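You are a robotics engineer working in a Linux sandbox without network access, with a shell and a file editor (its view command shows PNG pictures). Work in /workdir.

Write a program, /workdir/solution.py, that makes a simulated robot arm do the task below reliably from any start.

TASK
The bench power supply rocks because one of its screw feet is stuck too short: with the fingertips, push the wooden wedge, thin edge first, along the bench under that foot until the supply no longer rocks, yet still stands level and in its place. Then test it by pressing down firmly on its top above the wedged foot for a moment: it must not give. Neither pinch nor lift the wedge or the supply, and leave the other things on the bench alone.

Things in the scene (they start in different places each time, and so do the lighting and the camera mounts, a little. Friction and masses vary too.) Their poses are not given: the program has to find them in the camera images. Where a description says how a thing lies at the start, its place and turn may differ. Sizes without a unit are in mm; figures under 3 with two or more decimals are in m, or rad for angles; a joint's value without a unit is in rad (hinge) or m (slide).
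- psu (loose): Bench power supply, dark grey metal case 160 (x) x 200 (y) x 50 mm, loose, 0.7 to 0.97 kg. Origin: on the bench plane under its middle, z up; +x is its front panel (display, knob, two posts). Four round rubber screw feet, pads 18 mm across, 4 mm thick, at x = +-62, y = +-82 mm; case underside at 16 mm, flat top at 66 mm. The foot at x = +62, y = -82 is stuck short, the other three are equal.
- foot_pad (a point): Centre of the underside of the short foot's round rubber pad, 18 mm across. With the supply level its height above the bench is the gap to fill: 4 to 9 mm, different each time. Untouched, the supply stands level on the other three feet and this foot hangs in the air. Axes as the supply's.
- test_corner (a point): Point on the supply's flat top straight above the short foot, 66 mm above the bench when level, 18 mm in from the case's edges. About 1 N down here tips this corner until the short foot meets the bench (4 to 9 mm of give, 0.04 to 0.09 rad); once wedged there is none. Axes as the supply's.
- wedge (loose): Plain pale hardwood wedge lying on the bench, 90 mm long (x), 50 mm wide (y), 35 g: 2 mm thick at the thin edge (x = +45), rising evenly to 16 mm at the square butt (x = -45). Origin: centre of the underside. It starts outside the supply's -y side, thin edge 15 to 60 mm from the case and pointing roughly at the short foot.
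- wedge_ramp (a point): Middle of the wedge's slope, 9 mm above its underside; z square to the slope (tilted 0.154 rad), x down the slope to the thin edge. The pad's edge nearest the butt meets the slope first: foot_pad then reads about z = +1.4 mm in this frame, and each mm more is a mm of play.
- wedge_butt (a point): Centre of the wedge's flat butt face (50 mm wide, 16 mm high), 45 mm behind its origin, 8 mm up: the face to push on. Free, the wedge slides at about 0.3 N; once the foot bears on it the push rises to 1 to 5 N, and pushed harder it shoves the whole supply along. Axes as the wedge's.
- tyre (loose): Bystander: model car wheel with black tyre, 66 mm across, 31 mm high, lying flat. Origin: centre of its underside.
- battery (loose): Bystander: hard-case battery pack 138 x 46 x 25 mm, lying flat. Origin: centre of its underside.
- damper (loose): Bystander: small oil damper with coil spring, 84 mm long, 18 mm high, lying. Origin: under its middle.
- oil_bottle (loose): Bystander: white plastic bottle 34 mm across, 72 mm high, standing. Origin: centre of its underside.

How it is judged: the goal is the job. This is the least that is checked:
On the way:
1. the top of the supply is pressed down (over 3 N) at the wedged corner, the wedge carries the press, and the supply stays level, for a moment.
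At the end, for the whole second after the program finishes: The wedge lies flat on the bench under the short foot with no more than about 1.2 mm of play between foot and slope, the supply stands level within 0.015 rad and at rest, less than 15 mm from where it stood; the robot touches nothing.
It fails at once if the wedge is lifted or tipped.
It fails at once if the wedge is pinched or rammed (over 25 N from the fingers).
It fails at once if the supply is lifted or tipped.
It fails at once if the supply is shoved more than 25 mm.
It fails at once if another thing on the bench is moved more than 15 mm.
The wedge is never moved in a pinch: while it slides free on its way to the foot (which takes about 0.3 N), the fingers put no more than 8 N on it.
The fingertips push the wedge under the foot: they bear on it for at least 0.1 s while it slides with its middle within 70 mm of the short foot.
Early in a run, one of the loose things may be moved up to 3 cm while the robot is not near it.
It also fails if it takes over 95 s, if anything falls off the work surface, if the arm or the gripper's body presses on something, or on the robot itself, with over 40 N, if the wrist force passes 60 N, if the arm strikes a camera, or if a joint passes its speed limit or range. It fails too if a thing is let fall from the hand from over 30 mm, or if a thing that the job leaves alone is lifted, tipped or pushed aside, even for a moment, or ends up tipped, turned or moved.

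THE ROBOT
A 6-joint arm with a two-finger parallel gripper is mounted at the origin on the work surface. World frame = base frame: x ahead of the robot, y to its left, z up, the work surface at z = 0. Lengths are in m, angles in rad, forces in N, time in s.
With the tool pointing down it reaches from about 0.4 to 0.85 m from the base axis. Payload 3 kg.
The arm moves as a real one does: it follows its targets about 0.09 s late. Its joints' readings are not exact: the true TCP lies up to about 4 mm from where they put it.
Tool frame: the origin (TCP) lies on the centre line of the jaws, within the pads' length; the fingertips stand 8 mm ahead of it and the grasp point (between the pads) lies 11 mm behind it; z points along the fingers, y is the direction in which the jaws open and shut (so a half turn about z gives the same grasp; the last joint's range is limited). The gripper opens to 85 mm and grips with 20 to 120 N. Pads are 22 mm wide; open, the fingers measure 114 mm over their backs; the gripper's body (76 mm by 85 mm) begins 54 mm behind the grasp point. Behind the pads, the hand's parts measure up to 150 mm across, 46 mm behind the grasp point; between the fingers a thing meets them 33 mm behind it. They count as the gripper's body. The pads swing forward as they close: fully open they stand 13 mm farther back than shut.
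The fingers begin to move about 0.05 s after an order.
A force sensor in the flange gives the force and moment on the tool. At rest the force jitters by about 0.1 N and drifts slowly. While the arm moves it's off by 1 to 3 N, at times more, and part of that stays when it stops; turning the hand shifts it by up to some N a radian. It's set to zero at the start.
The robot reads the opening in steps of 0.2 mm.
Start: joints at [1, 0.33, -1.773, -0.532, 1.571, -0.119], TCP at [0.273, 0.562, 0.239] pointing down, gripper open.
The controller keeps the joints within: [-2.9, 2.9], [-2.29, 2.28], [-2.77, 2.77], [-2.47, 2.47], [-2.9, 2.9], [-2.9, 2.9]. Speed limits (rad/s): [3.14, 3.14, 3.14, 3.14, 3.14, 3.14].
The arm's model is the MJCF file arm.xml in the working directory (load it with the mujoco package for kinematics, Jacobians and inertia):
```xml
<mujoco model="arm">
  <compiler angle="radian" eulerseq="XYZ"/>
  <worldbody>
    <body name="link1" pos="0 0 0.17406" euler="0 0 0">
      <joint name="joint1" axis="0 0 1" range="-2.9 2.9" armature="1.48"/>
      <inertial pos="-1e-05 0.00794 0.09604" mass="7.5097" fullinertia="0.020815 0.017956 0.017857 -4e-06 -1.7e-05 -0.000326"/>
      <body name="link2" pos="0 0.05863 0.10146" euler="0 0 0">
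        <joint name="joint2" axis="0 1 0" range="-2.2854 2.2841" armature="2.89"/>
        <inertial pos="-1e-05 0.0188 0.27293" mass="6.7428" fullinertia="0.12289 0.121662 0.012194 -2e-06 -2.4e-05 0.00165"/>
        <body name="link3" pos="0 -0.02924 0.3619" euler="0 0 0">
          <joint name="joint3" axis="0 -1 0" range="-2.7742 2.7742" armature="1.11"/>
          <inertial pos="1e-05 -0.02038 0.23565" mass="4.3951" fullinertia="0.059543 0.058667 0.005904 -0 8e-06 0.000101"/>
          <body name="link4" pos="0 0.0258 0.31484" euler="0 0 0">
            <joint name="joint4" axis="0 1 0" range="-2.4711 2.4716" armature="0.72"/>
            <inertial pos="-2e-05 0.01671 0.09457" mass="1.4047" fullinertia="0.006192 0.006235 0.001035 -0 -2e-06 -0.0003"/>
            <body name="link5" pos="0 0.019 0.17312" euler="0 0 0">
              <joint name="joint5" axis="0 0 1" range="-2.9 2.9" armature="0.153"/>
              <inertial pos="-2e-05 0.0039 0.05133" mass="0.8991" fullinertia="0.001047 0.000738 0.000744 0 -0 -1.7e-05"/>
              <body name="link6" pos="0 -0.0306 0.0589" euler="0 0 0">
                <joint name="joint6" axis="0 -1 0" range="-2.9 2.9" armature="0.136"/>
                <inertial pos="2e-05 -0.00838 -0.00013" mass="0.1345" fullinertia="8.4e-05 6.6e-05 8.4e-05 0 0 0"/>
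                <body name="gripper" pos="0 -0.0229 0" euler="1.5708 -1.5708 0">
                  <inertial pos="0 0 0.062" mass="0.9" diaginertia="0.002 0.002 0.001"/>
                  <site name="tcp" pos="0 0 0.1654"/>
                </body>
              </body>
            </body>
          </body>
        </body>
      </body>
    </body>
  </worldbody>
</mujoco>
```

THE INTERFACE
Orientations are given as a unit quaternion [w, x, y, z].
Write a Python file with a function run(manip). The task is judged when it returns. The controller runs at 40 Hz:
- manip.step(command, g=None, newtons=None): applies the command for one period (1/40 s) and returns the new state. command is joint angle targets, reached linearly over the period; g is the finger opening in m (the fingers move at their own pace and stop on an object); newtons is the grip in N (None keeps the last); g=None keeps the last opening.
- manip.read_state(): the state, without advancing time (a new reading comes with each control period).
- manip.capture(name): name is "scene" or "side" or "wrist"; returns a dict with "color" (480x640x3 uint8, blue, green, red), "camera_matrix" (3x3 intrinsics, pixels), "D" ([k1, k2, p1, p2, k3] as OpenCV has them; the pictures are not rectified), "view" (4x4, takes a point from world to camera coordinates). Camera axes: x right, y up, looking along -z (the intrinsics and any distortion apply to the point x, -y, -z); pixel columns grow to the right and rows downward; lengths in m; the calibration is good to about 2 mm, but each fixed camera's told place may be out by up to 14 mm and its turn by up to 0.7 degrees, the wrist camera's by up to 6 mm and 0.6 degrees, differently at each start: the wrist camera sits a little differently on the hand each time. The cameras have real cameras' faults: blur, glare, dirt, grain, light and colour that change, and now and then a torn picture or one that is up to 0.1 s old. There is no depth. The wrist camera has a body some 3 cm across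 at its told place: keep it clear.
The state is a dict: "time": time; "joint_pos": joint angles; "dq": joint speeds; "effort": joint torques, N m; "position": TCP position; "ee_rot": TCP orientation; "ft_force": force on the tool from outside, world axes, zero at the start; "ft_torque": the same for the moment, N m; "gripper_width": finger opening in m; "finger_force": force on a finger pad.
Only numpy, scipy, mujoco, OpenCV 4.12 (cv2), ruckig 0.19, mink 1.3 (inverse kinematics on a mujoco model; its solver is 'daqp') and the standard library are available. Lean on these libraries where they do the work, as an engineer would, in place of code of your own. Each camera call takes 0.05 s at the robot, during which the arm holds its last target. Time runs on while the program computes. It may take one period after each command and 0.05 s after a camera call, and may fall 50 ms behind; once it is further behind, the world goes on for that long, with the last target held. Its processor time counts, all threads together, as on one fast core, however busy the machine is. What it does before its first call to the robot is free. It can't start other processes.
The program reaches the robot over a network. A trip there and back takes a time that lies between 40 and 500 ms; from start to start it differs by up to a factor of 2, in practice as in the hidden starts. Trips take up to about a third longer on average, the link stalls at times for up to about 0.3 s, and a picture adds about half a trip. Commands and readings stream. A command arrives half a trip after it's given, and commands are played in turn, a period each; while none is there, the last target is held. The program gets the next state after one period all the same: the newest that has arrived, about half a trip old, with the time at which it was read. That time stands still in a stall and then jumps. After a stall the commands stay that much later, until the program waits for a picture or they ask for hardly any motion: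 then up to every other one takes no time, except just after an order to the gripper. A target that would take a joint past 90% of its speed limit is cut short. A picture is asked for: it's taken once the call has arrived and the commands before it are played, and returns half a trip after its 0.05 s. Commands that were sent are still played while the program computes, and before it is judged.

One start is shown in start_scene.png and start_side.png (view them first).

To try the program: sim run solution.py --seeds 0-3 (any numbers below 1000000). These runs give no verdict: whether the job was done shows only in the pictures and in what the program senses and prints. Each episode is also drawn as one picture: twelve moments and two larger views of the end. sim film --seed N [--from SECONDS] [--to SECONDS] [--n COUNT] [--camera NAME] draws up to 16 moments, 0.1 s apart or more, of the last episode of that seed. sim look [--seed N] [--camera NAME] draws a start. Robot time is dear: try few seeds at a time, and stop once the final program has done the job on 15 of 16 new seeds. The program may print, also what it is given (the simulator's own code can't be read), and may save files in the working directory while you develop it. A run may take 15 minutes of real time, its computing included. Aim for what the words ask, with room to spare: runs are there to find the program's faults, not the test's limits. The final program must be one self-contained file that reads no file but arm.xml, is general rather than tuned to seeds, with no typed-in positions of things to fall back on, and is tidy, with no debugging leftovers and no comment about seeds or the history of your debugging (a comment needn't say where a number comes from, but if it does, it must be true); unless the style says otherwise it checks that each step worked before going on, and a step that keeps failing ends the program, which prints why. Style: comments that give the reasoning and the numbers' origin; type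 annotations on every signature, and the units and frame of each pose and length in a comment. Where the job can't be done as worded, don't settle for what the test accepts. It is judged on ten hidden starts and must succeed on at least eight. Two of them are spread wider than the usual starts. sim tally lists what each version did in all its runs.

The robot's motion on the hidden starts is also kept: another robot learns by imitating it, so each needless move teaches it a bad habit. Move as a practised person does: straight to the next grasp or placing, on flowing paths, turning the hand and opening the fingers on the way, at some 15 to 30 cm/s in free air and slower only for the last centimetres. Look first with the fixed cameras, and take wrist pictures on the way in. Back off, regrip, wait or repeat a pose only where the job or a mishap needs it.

View /workdir/start_scene.png

View /workdir/start_side.png

```bash
cd /workdir; ls -la; cat arm.xml | head -5; sim --help; nproc; python -V
```

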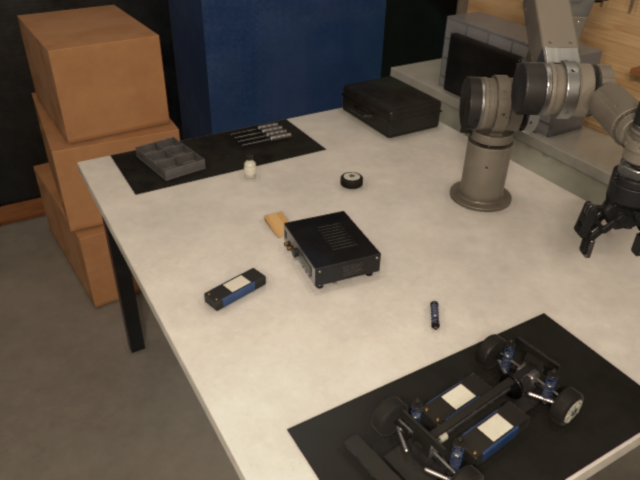

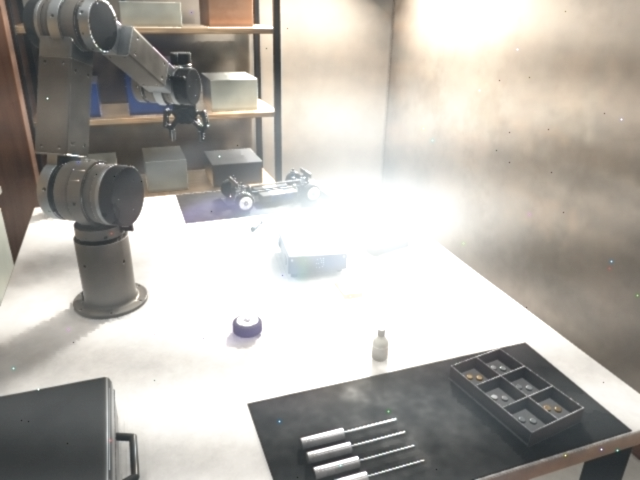

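```text
total 596
drwxr-xr-x  3 agent agent   4096 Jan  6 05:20 .
drwxr-xr-x 23 root  root    4096 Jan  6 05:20 ..
-rw-r--r--  1 agent agent   2090 Jan  1  1970 arm.xml
drwxr-xr-x  2 agent agent   4096 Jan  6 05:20 pics
-rw-r--r--  1 agent agent 305191 Jan  1  1970 start_scene.png
-rw-r--r--  1 agent agent 283634 Jan  1  1970 start_side.png
<mujoco model="arm">
  <compiler angle="radian" eulerseq="XYZ"/>
  <worldbody>
    <body name="link1" pos="0 0 0.17406" euler="0 0 0">
      <joint name="joint1" axis="0 0 1" range="-2.9 2.9" armature="1.48"/>
usage: sim [-h] {run,look,film,tally} ...

positional arguments:
  {run,look,film,tally}

options:
  -h, --help            show this help message and exit
4
Python 3.13.15
```

```bash
cd /workdir; sim run --help; sim look --help; sim film --help; for s in 1 2 3 4 5 6; do sim look --seed $s; done; ls pics
```

```text
usage: sim run [-h] [--seeds SEEDS] [--film] program

positional arguments:
  program

options:
  -h, --help     show this help message and exit
  --seeds SEEDS
  --film
usage: sim look [-h] [--seed SEED] [--camera CAMERA]

options:
  -h, --help       show this help message and exit
  --seed SEED
  --camera CAMERA
usage: sim film [-h] [--seed SEED] [--from START] [--to STOP] [--n N]
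                [--camera CAMERA]

options:
  -h, --help       show this help message and exit
  --seed SEED
  --from START
  --to STOP
  --n N
  --camera CAMERA
picture: /workdir/pics/look_1.png
picture: /workdir/pics/look_2.png
picture: /workdir/pics/look_3.png
picture: /workdir/pics/look_4.png
picture: /workdir/pics/look_5.png
picture: /workdir/pics/look_6.png
look_1.png
look_2.png
look_3.png
look_4.png
look_5.png
look_6.png
```

```bash
cd /workdir; for s in 1 2 3 4 5 6; do cp pics/look_$s.png pics/a$s.png; sim look --seed $s --camera side; done; ls pics; python -c "
import cv2,glob
for f in sorted(glob.glob('pics/*')): print(f,cv2.imread(f).shape)"
```

View /workdir/pics/a1.png

```text
picture: /workdir/pics/look_7.png
picture: /workdir/pics/look_8.png
picture: /workdir/pics/look_9.png
picture: /workdir/pics/look_10.png
picture: /workdir/pics/look_11.png
picture: /workdir/pics/look_12.png
a1.png
a2.png
a3.png
a4.png
a5.png
a6.png
look_1.png
look_10.png
look_11.png
look_12.png
look_2.png
look_3.png
look_4.png
look_5.png
look_6.png
look_7.png
look_8.png
look_9.png
pics/a1.png (480, 640, 3)
pics/a2.png (480, 640, 3)
pics/a3.png (480, 640, 3)
pics/a4.png (480, 640, 3)
pics/a5.png (480, 640, 3)
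pics/a6.png (480, 640, 3)
pics/look_1.png (480, 640, 3)
pics/look_10.png (480, 640, 3)
pics/look_11.png (480, 640, 3)
pics/look_12.png (480, 640, 3)
pics/look_2.png (480, 640, 3)
pics/look_3.png (480, 640, 3)
pics/look_4.png (480, 640, 3)
pics/look_5.png (480, 640, 3)
pics/look_6.png (480, 640, 3)
pics/look_7.png (480, 640, 3)
pics/look_8.png (480, 640, 3)
pics/look_9.png (480, 640, 3)
```

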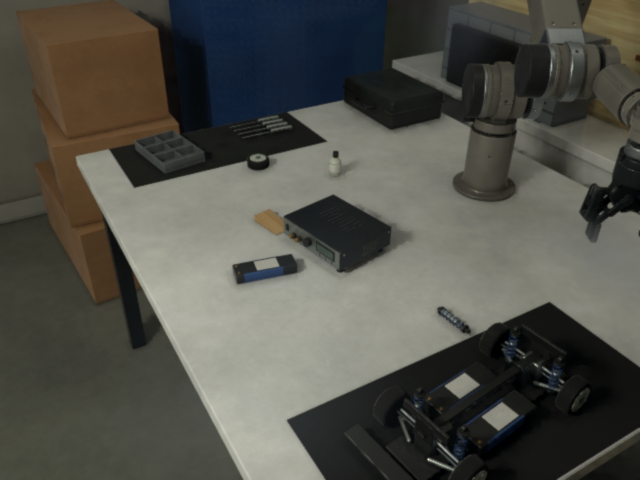

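```bash
cd /workdir; rm pics/a?.png; python -c "
import cv2,numpy as np
im=[cv2.imread(f'pics/look_{i}.png') for i in range(1,13)]
cv2.imwrite('m1.png',np.vstack([np.hstack(im[0:3]),np.hstack(im[3:6])]))
cv2.imwrite('m2.png',np.vstack([np.hstack(im[6:9]),np.hstack(im[9:12])]))"
```

View /workdir/m1.png

View /workdir/m2.png

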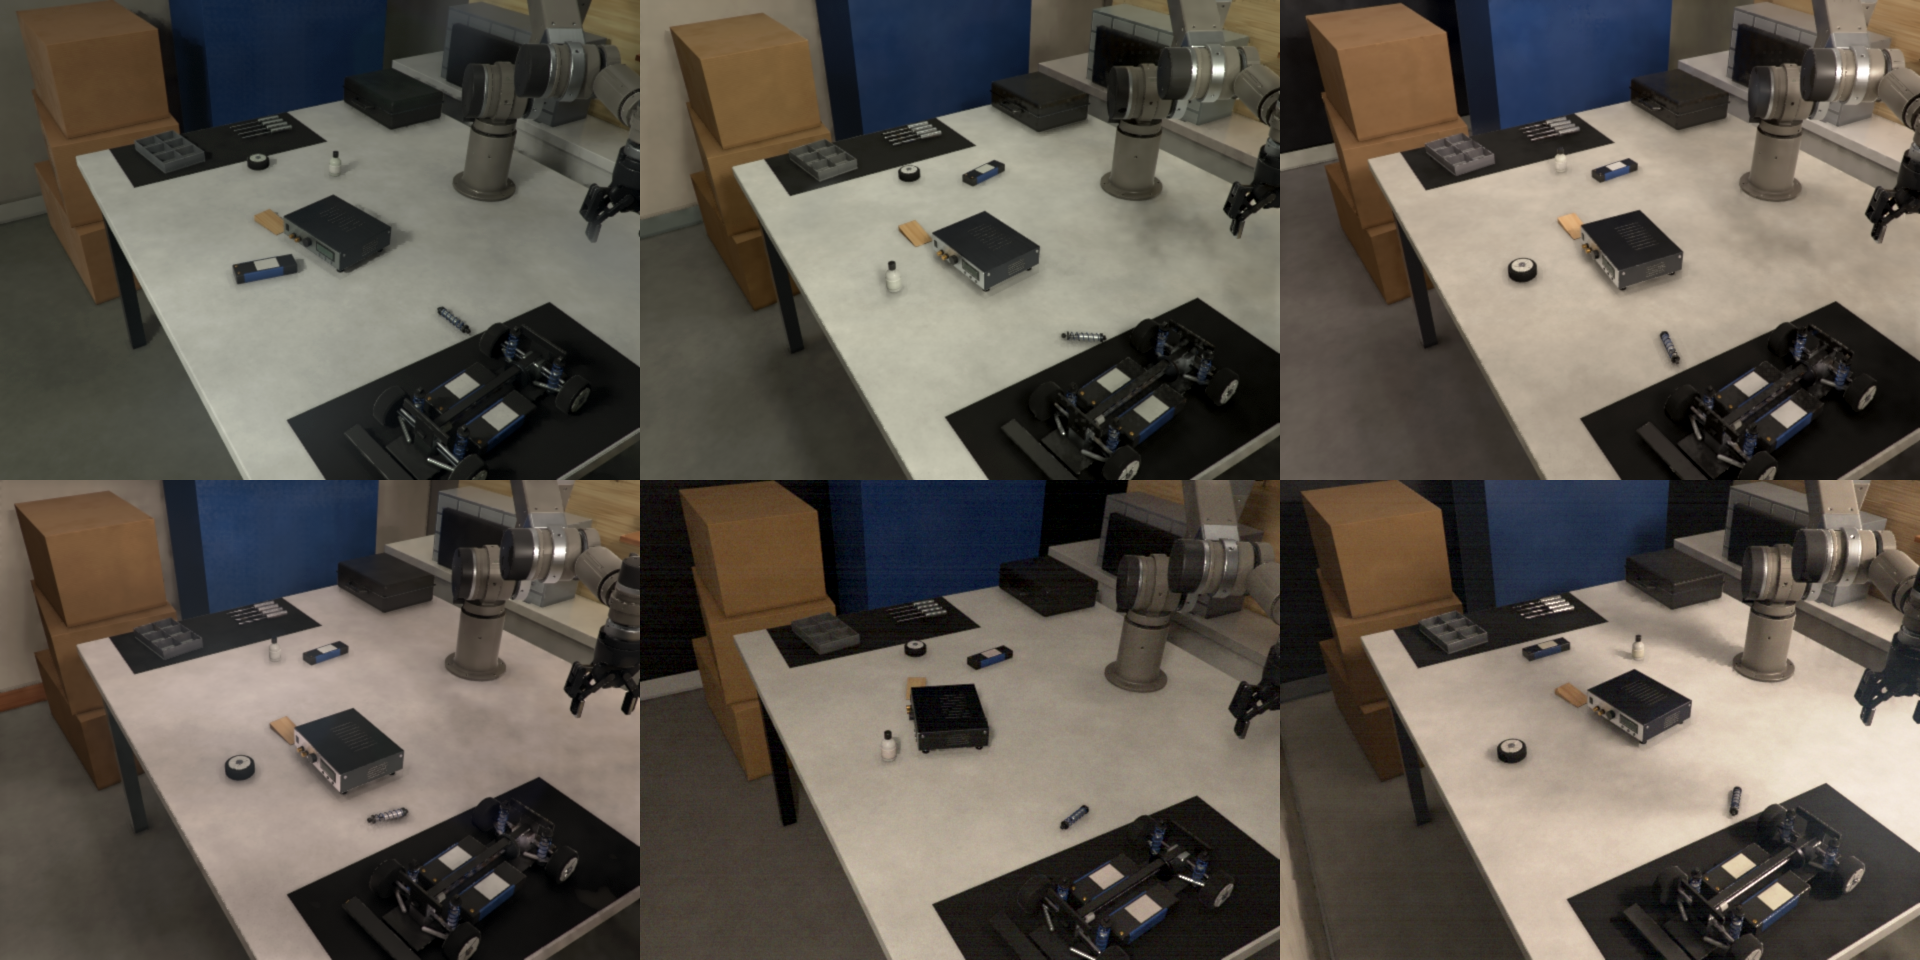

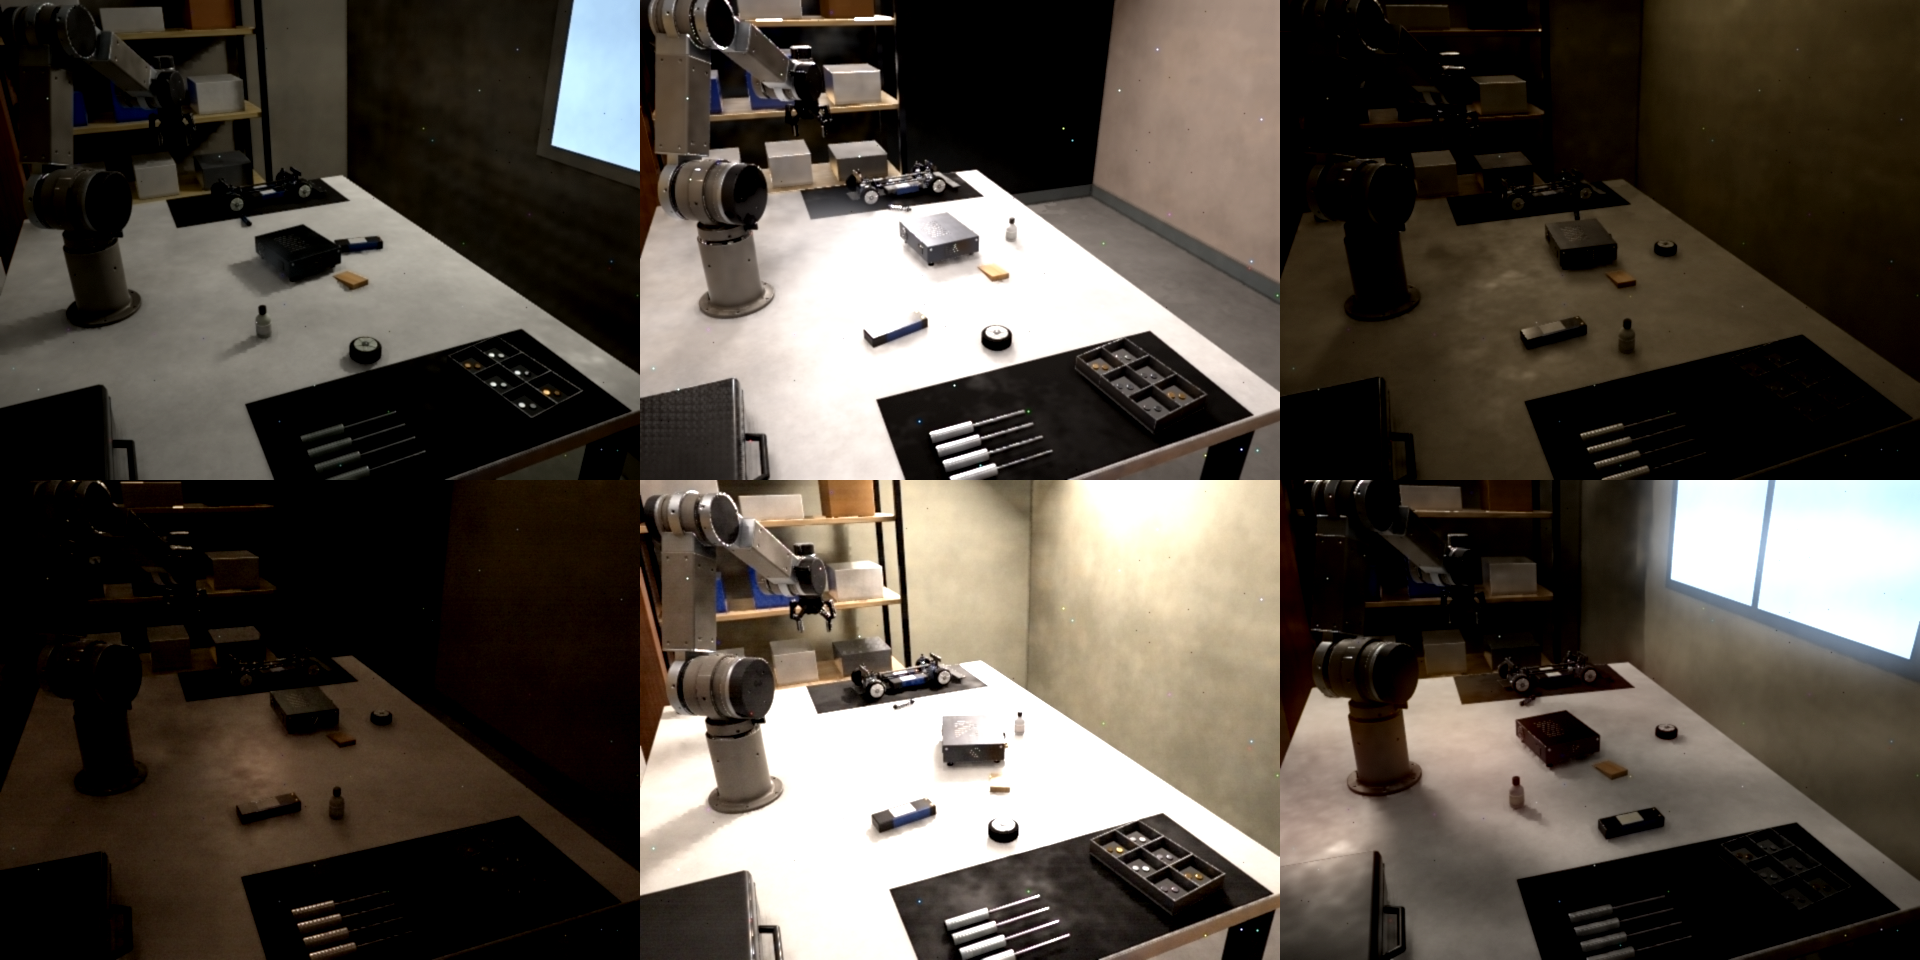

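```bash
cd /workdir; mkdir -p data; cat > probe0.py <<'E'
import numpy as np, pickle, time, os
from scipy.spatial.transform import Rotation as R
def run(manip):
    np.set_printoptions(precision=4,suppress=True)
    s=manip.read_state(); print(s)
    out={}
    for n in ['scene','side','wrist']:
        c=manip.capture(n); out[n]=c
        print(n,c.keys(),c['camera_matrix'],c['D'],np.linalg.inv(c['view']),manip.read_state()['time'])
    T=np.eye(4);T[:3,3]=s['position'];T[:3,:3]=R.from_quat(np.roll(s['ee_rot'],-1)).as_matrix()
    print(T,np.linalg.inv(T)@np.linalg.inv(out['wrist']['view']))
    out['s']=s
    for i in range(20):
        s=manip.step(out['s']['joint_pos'],g=0.0); print(s['time'],s['gripper_width'],s['ft_force'])
    pickle.dump(out,open(f'data/p0_{int(time.time()*1000)}.pkl','wb'))
E
sim run probe0.py --seeds 1; ls data pics
```

```text
seed 1: ran (4.58 s)
  peaks (forces smoothed over 0.04 s; joint_speed as a share of its limit): {'wrist_N': 0.11, 'joint_speed': 0.0}
  printed:
    {'time': 0.0, 'joint_pos': array([ 1.    ,  0.3304, -1.7733, -0.5317,  1.5708, -0.119 ]), 'dq': array([-0.0002,  0.0002, -0.0005,  0.0006,  0.0005,  0.0005]), 'effort': array([  0.0345, -49.4744,  28.0769,  -5.6664,   0.0287,   0.0311]), 'position': array([0.2728, 0.5621, 0.2387]), 'ee_rot': array([ 0.0002,  0.8475,  0.5308, -0.0005]), 'ft_force': array([0., 0., 0.]), 'ft_torque': array([0.0059, 0.0039, 0.0022]), 'finger_force': 0.0, 'gripper_width': 0.085426}
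    scene dict_keys(['color', 'camera_matrix', 'D', 'view']) [[606.52     0.     315.26  ]
     [  0.     605.8133 224.8467]
     [  0.       0.       1.    ]] [0. 0. 0. 0. 0.] [[-0.8687 -0.2654  0.4182  1.1499]
     [ 0.4953 -0.4766  0.7263  1.048 ]
     [ 0.0066  0.8381  0.5455  0.8125]
     [ 0.      0.      0.      1.    ]] 0.5833
    side dict_keys(['color', 'camera_matrix', 'D', 'view']) [[536.05   0.   319.5 ]
     [  0.   536.05 239.5 ]
     [  0.     0.     1.  ]] [0. 0. 0. 0. 0.] [[ 0.9297  0.1736 -0.3249  0.0955]
     [-0.3674  0.3716 -0.8526 -1.2374]
     [-0.0273  0.912   0.4092  0.6578]
     [ 0.      0.      0.      1.    ]] 1.3083
    wrist dict_keys(['color', 'camera_matrix', 'D', 'view']) [[392.17   0.   323.92]
     [  0.   391.62 243.78]
     [  0.     0.     1.  ]] [-0.0523  0.0581 -0.0001  0.0014 -0.0194] [[ 0.8999  0.4178  0.1251  0.3034]
     [-0.4361  0.8627  0.2559  0.6265]
     [-0.001  -0.2849  0.9586  0.3735]
     [ 0.      0.      0.      1.    ]] 2.075
    [[ 0.4366  0.8997 -0.0007  0.2728]
     [ 0.8997 -0.4366 -0.001   0.5621]
     [-0.0012 -0.0002 -1.      0.2387]
     [ 0.      0.      0.      1.    ]] [[ 0.0006  0.9589  0.2838  0.0712]
     [ 1.     -0.0008  0.0007 -0.0006]
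     [ 0.0009  0.2838 -0.9589 -0.1349]
     [ 0.      0.      0.      1.    ]]
    2.1 0.085426 [0.0617 0.0631 0.3937]
    2.125 0.085426 [ 0.0843 -0.0814  0.0846]
    2.15 0.085426 [-0.0652  0.0276  0.0356]
    2.175 0.085426 [-0.0041  0.1365  0.2168]
    2.2 0.085426 [ 0.0148 -0.0585  0.0859]
    2.225 0.085426 [0.1506 0.1189 0.1803]
    2.3917 0.085426 [-0.066  -0.0863  0.0598]
    2.4167 0.085426 [0.0225 0.0376 0.0361]
    2.425 0.085426 [ 0.1614 -0.025  -0.1159]
    2.4333 0.085426 [-0.1689  0.0009  0.0067]
    2.4583 0.085426 [-0.1164  0.04    0.0231]
    2.4833 0.085426 [-0.1064  0.1945 -0.1115]
    2.5083 0.085426 [-0.1238  0.1531  0.0153]
    2.5333 0.085426 [0.0342 0.1608 0.0951]
    2.5583 0.085426 [-0.0755  0.1385  0.0081]
    2.5833 0.085426 [-0.1282  0.0792  0.1381]
    2.6083 0.085426 [-0.0528  0.1934  0.0036]
    2.6667 0.085426 [-0.0263  0.0073 -0.0331]
    2.6917 0.085426 [-0.0682  0.1018 -0.0456]
    2.7167 0.085426 [-0.0097  0.1086  0.0317]
seed 1 drawn, picture: /workdir/pics/film_1_1.png
1 run
data:
p0_1799212938390.pkl

pics:
film_1_1.png
look_1.png
look_10.png
look_11.png
look_12.png
look_2.png
look_3.png
look_4.png
look_5.png
look_6.png
look_7.png
look_8.png
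look_9.png
```

```bash
cd /workdir; mkdir -p looks; for s in $(seq 10 49); do f=$(sim look --seed $s | awk '{print $2}'); mv $f looks/s$s.png; done; python -c "
import cv2,numpy as np
im=[cv2.imread(f'looks/s{i}.png')[120:360,140:460] for i in range(10,46)]
cv2.imwrite('m1.png',np.vstack([np.hstack(im[i:i+6]) for i in range(0,36,6)]))
import pickle,glob
o=pickle.load(open(glob.glob('data/p0*')[0],'rb'));cv2.imwrite('m2.png',o['wrist']['color'])"
```

View /workdir/m1.png

View /workdir/m2.png

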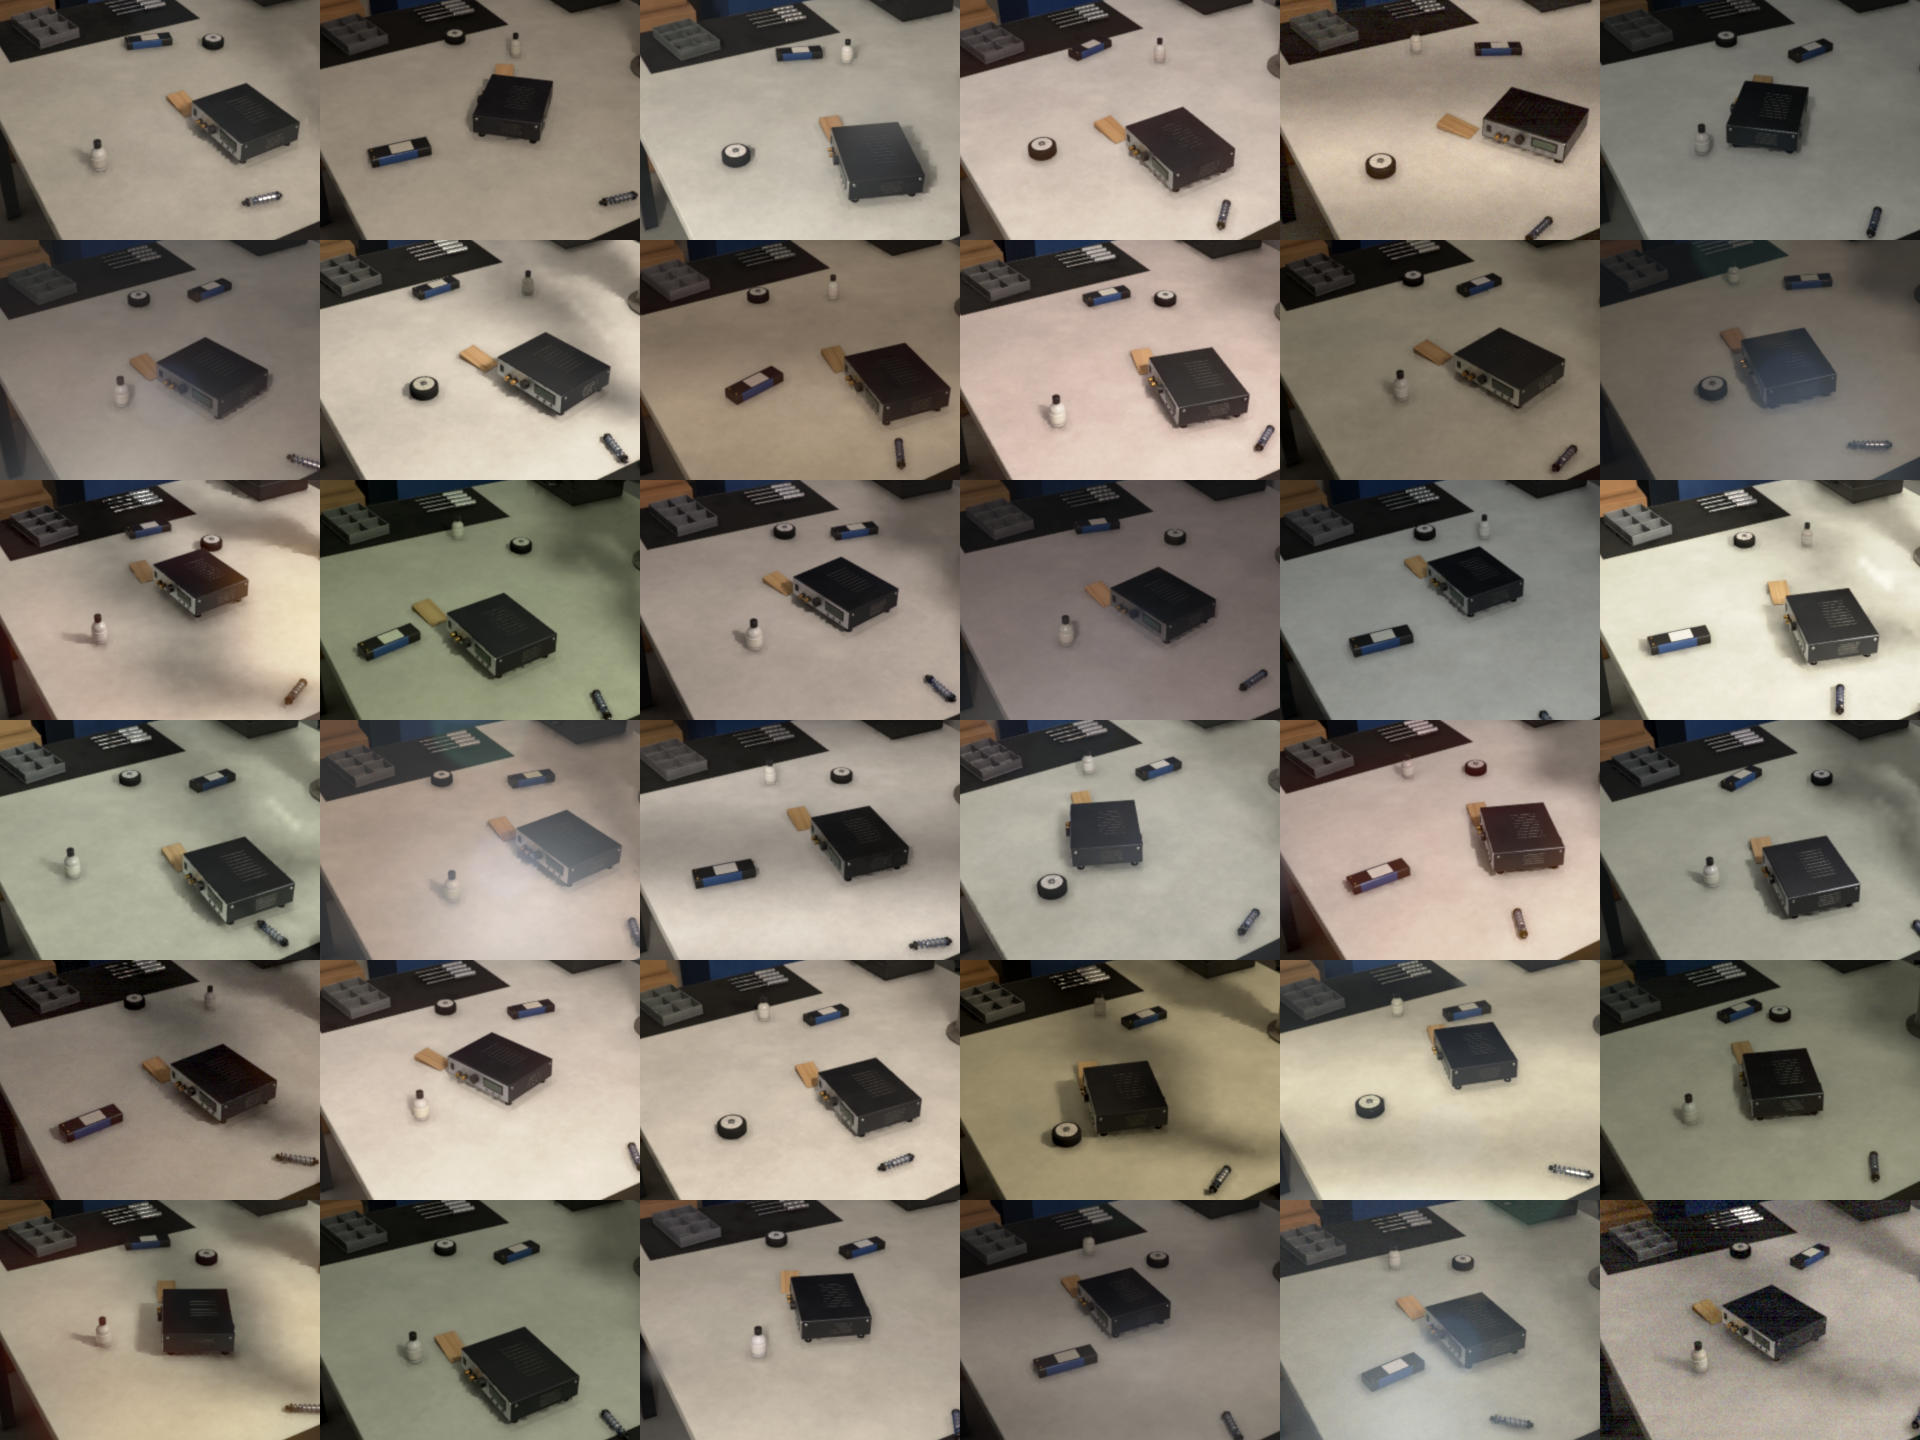

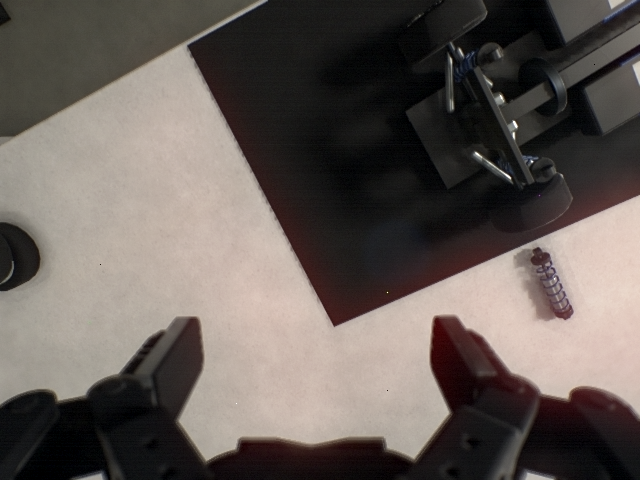

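```bash
cd /workdir; cat > vis.py <<'E'
import numpy as np, cv2, itertools
from scipy.optimize import least_squares
from scipy.spatial.transform import Rotation
CASE_TOP=0.066
CASE=np.array(list(itertools.product((-.08,.08),(-.1,.1),(.016,.066))))
DARK=np.array([c for c in CASE if not (c[0]>0 and c[2]<.03)])
WEDGE=np.array([(x,y,z) for x,t in ((-.045,.016),(.045,.002)) for y in (-.025,.025) for z in (0,t)])
def place(pose,pts):
    c,s=np.cos(pose[2]),np.sin(pose[2])
    return np.asarray(pts)@np.array([[c,s,0],[-s,c,0],[0,0,1]])+[pose[0],pose[1],0]
class Picture:
    def __init__(self,shot):
        self.K=np.array(shot['camera_matrix'],float); D=np.array(shot['D'],float)
        col=shot['color']
        if D.any(): col=cv2.undistort(col,self.K,D)
        self.col=col
        self.view=np.diag([1,-1,-1,1.])@shot['view']
        self.eye=np.linalg.inv(self.view)[:3,3]
        f=cv2.GaussianBlur(col.astype(np.float32),(0,0),1.0)
        self.dark=-np.log(f.mean(2)+12)
        self.wood=np.log((f[...,2]+25)/(f[...,0]+25))
    def project(self,p):
        u=(p@self.view[:3,:3].T+self.view[:3,3])@self.K.T
        return u[...,:2]/u[...,2:]
    def plan(self,img,corner,shape,cell,z):
        H=self.K@self.view[:3]@np.array([[cell,0,corner[0]],[0,cell,corner[1]],[0,0,z],[0,0,1]])
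        return cv2.warpPerspective(img,H,shape,flags=cv2.INTER_LINEAR|cv2.WARP_INVERSE_MAP,borderMode=cv2.BORDER_REPLICATE)
def search(pic,img,body,z,centre,reach,yaws,cell,band):
    half=int(np.ceil((np.linalg.norm(body[:,:2],axis=1).max()*1.0+0.11*(z>.03)+band)/cell))
    n=np.ceil(np.asarray(reach)/cell).astype(int)+half
    corner=np.asarray(centre)-n*cell
    plan=pic.plan(img,corner,tuple(2*n+1),cell,z)
    best=(-np.inf,None)
    for yaw in yaws:
        p=place([*centre,yaw],body)
        flat=(pic.eye+(p-pic.eye)*((pic.eye[2]-z)/(pic.eye[2]-p[:,2:])))[:,:2]
        hull=cv2.convexHull(np.round(((flat-centre)/cell+half)*16).astype(np.int32))
        m=cv2.fillConvexPoly(np.zeros((2*half+1,)*2,np.float32),hull,1.0,shift=4)
        t=m-cv2.GaussianBlur(m,(0,0),band/cell/2)
        sc=cv2.matchTemplate(plan,t/t[t>0].sum(),cv2.TM_CCORR)
        _,v,_,at=cv2.minMaxLoc(sc)
        if v>best[0]: best=(v,np.array([*(corner+(np.array(at)+half)*cell),yaw]))
    return best
E
cat > t_scene.py <<'E'
from vis import *
import pickle,glob,time
cv2.setNumThreads(1)
o=pickle.load(open(glob.glob('data/p0*')[0],'rb'))
ims=[]
for i in range(10,46):
    sh=dict(o['scene']); sh['color']=cv2.imread(f'looks/s{i}.png')
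    t=time.process_time()
    p=Picture(sh)
    v,pose=search(p,p.dark,DARK,CASE_TOP,(0.62,0.0),(.25,.28),np.radians(np.arange(-180,180,6)),.005,.02)
    print(i,round(v,2),pose.round(3),round(time.process_time()-t,2))
    im=sh['color'].copy()
    cv2.polylines(im,[cv2.convexHull(p.project(place(pose,DARK)).round().astype(np.int32))],True,(0,255,0))
    cv2.circle(im,p.project(place(pose,[.062,-.082,.066])).round().astype(int),3,(0,0,255),-1)
    ims.append(im[120:360,140:460])
cv2.imwrite('m1.png',np.vstack([np.hstack(ims[i:i+6]) for i in range(0,36,6)]))
E
python t_scene.py
```

View /workdir/m1.png

```text
10 0.42 [ 0.465  0.16  -3.142] 0.06
11 0.56 [0.53  0.055 2.409] 0.05
12 0.31 [ 0.565  0.265 -0.314] 0.05
13 0.48 [ 0.565  0.215 -3.142] 0.05
14 0.53 [ 0.44   0.18  -2.618] 0.05
15 0.6 [0.595 0.06  2.513] 0.05
16 0.35 [ 0.555  0.175 -2.932] 0.05
17 0.45 [ 0.525  0.17  -1.361] 0.05
18 0.51 [0.49  0.235 3.037] 0.05
19 0.46 [0.535 0.23  2.932] 0.05
20 0.5 [ 0.5    0.16  -2.827] 0.05
21 0.22 [ 0.585  0.11  -0.209] 0.05
22 0.4 [ 0.51   0.05  -3.037] 0.05
23 0.51 [ 0.65   0.195 -3.037] 0.05
24 0.58 [ 0.52   0.09  -2.932] 0.05
25 0.42 [ 0.55   0.125 -2.932] 0.05
26 0.6 [ 0.515  0.035 -3.142] 0.05
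27 0.44 [ 0.56   0.195 -1.885] 0.05
28 0.48 [ 0.575  0.245 -1.571] 0.05
29 0.21 [ 0.47   0.185 -3.037] 0.05
30 0.55 [ 0.52   0.135 -0.105] 0.05
31 0.4 [ 0.645  0.02  -0.419] 0.05
32 0.4 [0.465 0.14  2.723] 0.05
33 0.45 [ 0.62   0.205 -1.78 ] 0.05
34 0.54 [ 0.525  0.125 -1.466] 0.05
35 0.48 [ 0.56   0.045 -2.827] 0.05
36 0.53 [0.53  0.19  3.037] 0.05
37 0.54 [ 0.655  0.125 -0.314] 0.05
38 0.45 [ 0.505  0.005 -0.314] 0.05
39 0.57 [ 0.595  0.095 -0.419] 0.05
40 0.49 [ 0.56   0.105 -0.524] 0.05
41 0.59 [ 0.645  0.26  -3.142] 0.05
42 0.59 [ 0.54   0.04  -0.419] 0.06
43 0.45 [ 0.585  0.    -3.142] 0.05
44 0.27 [ 0.58   0.135 -3.142] 0.05
45 0.47 [ 0.6    0.09  -2.932] 0.05
```

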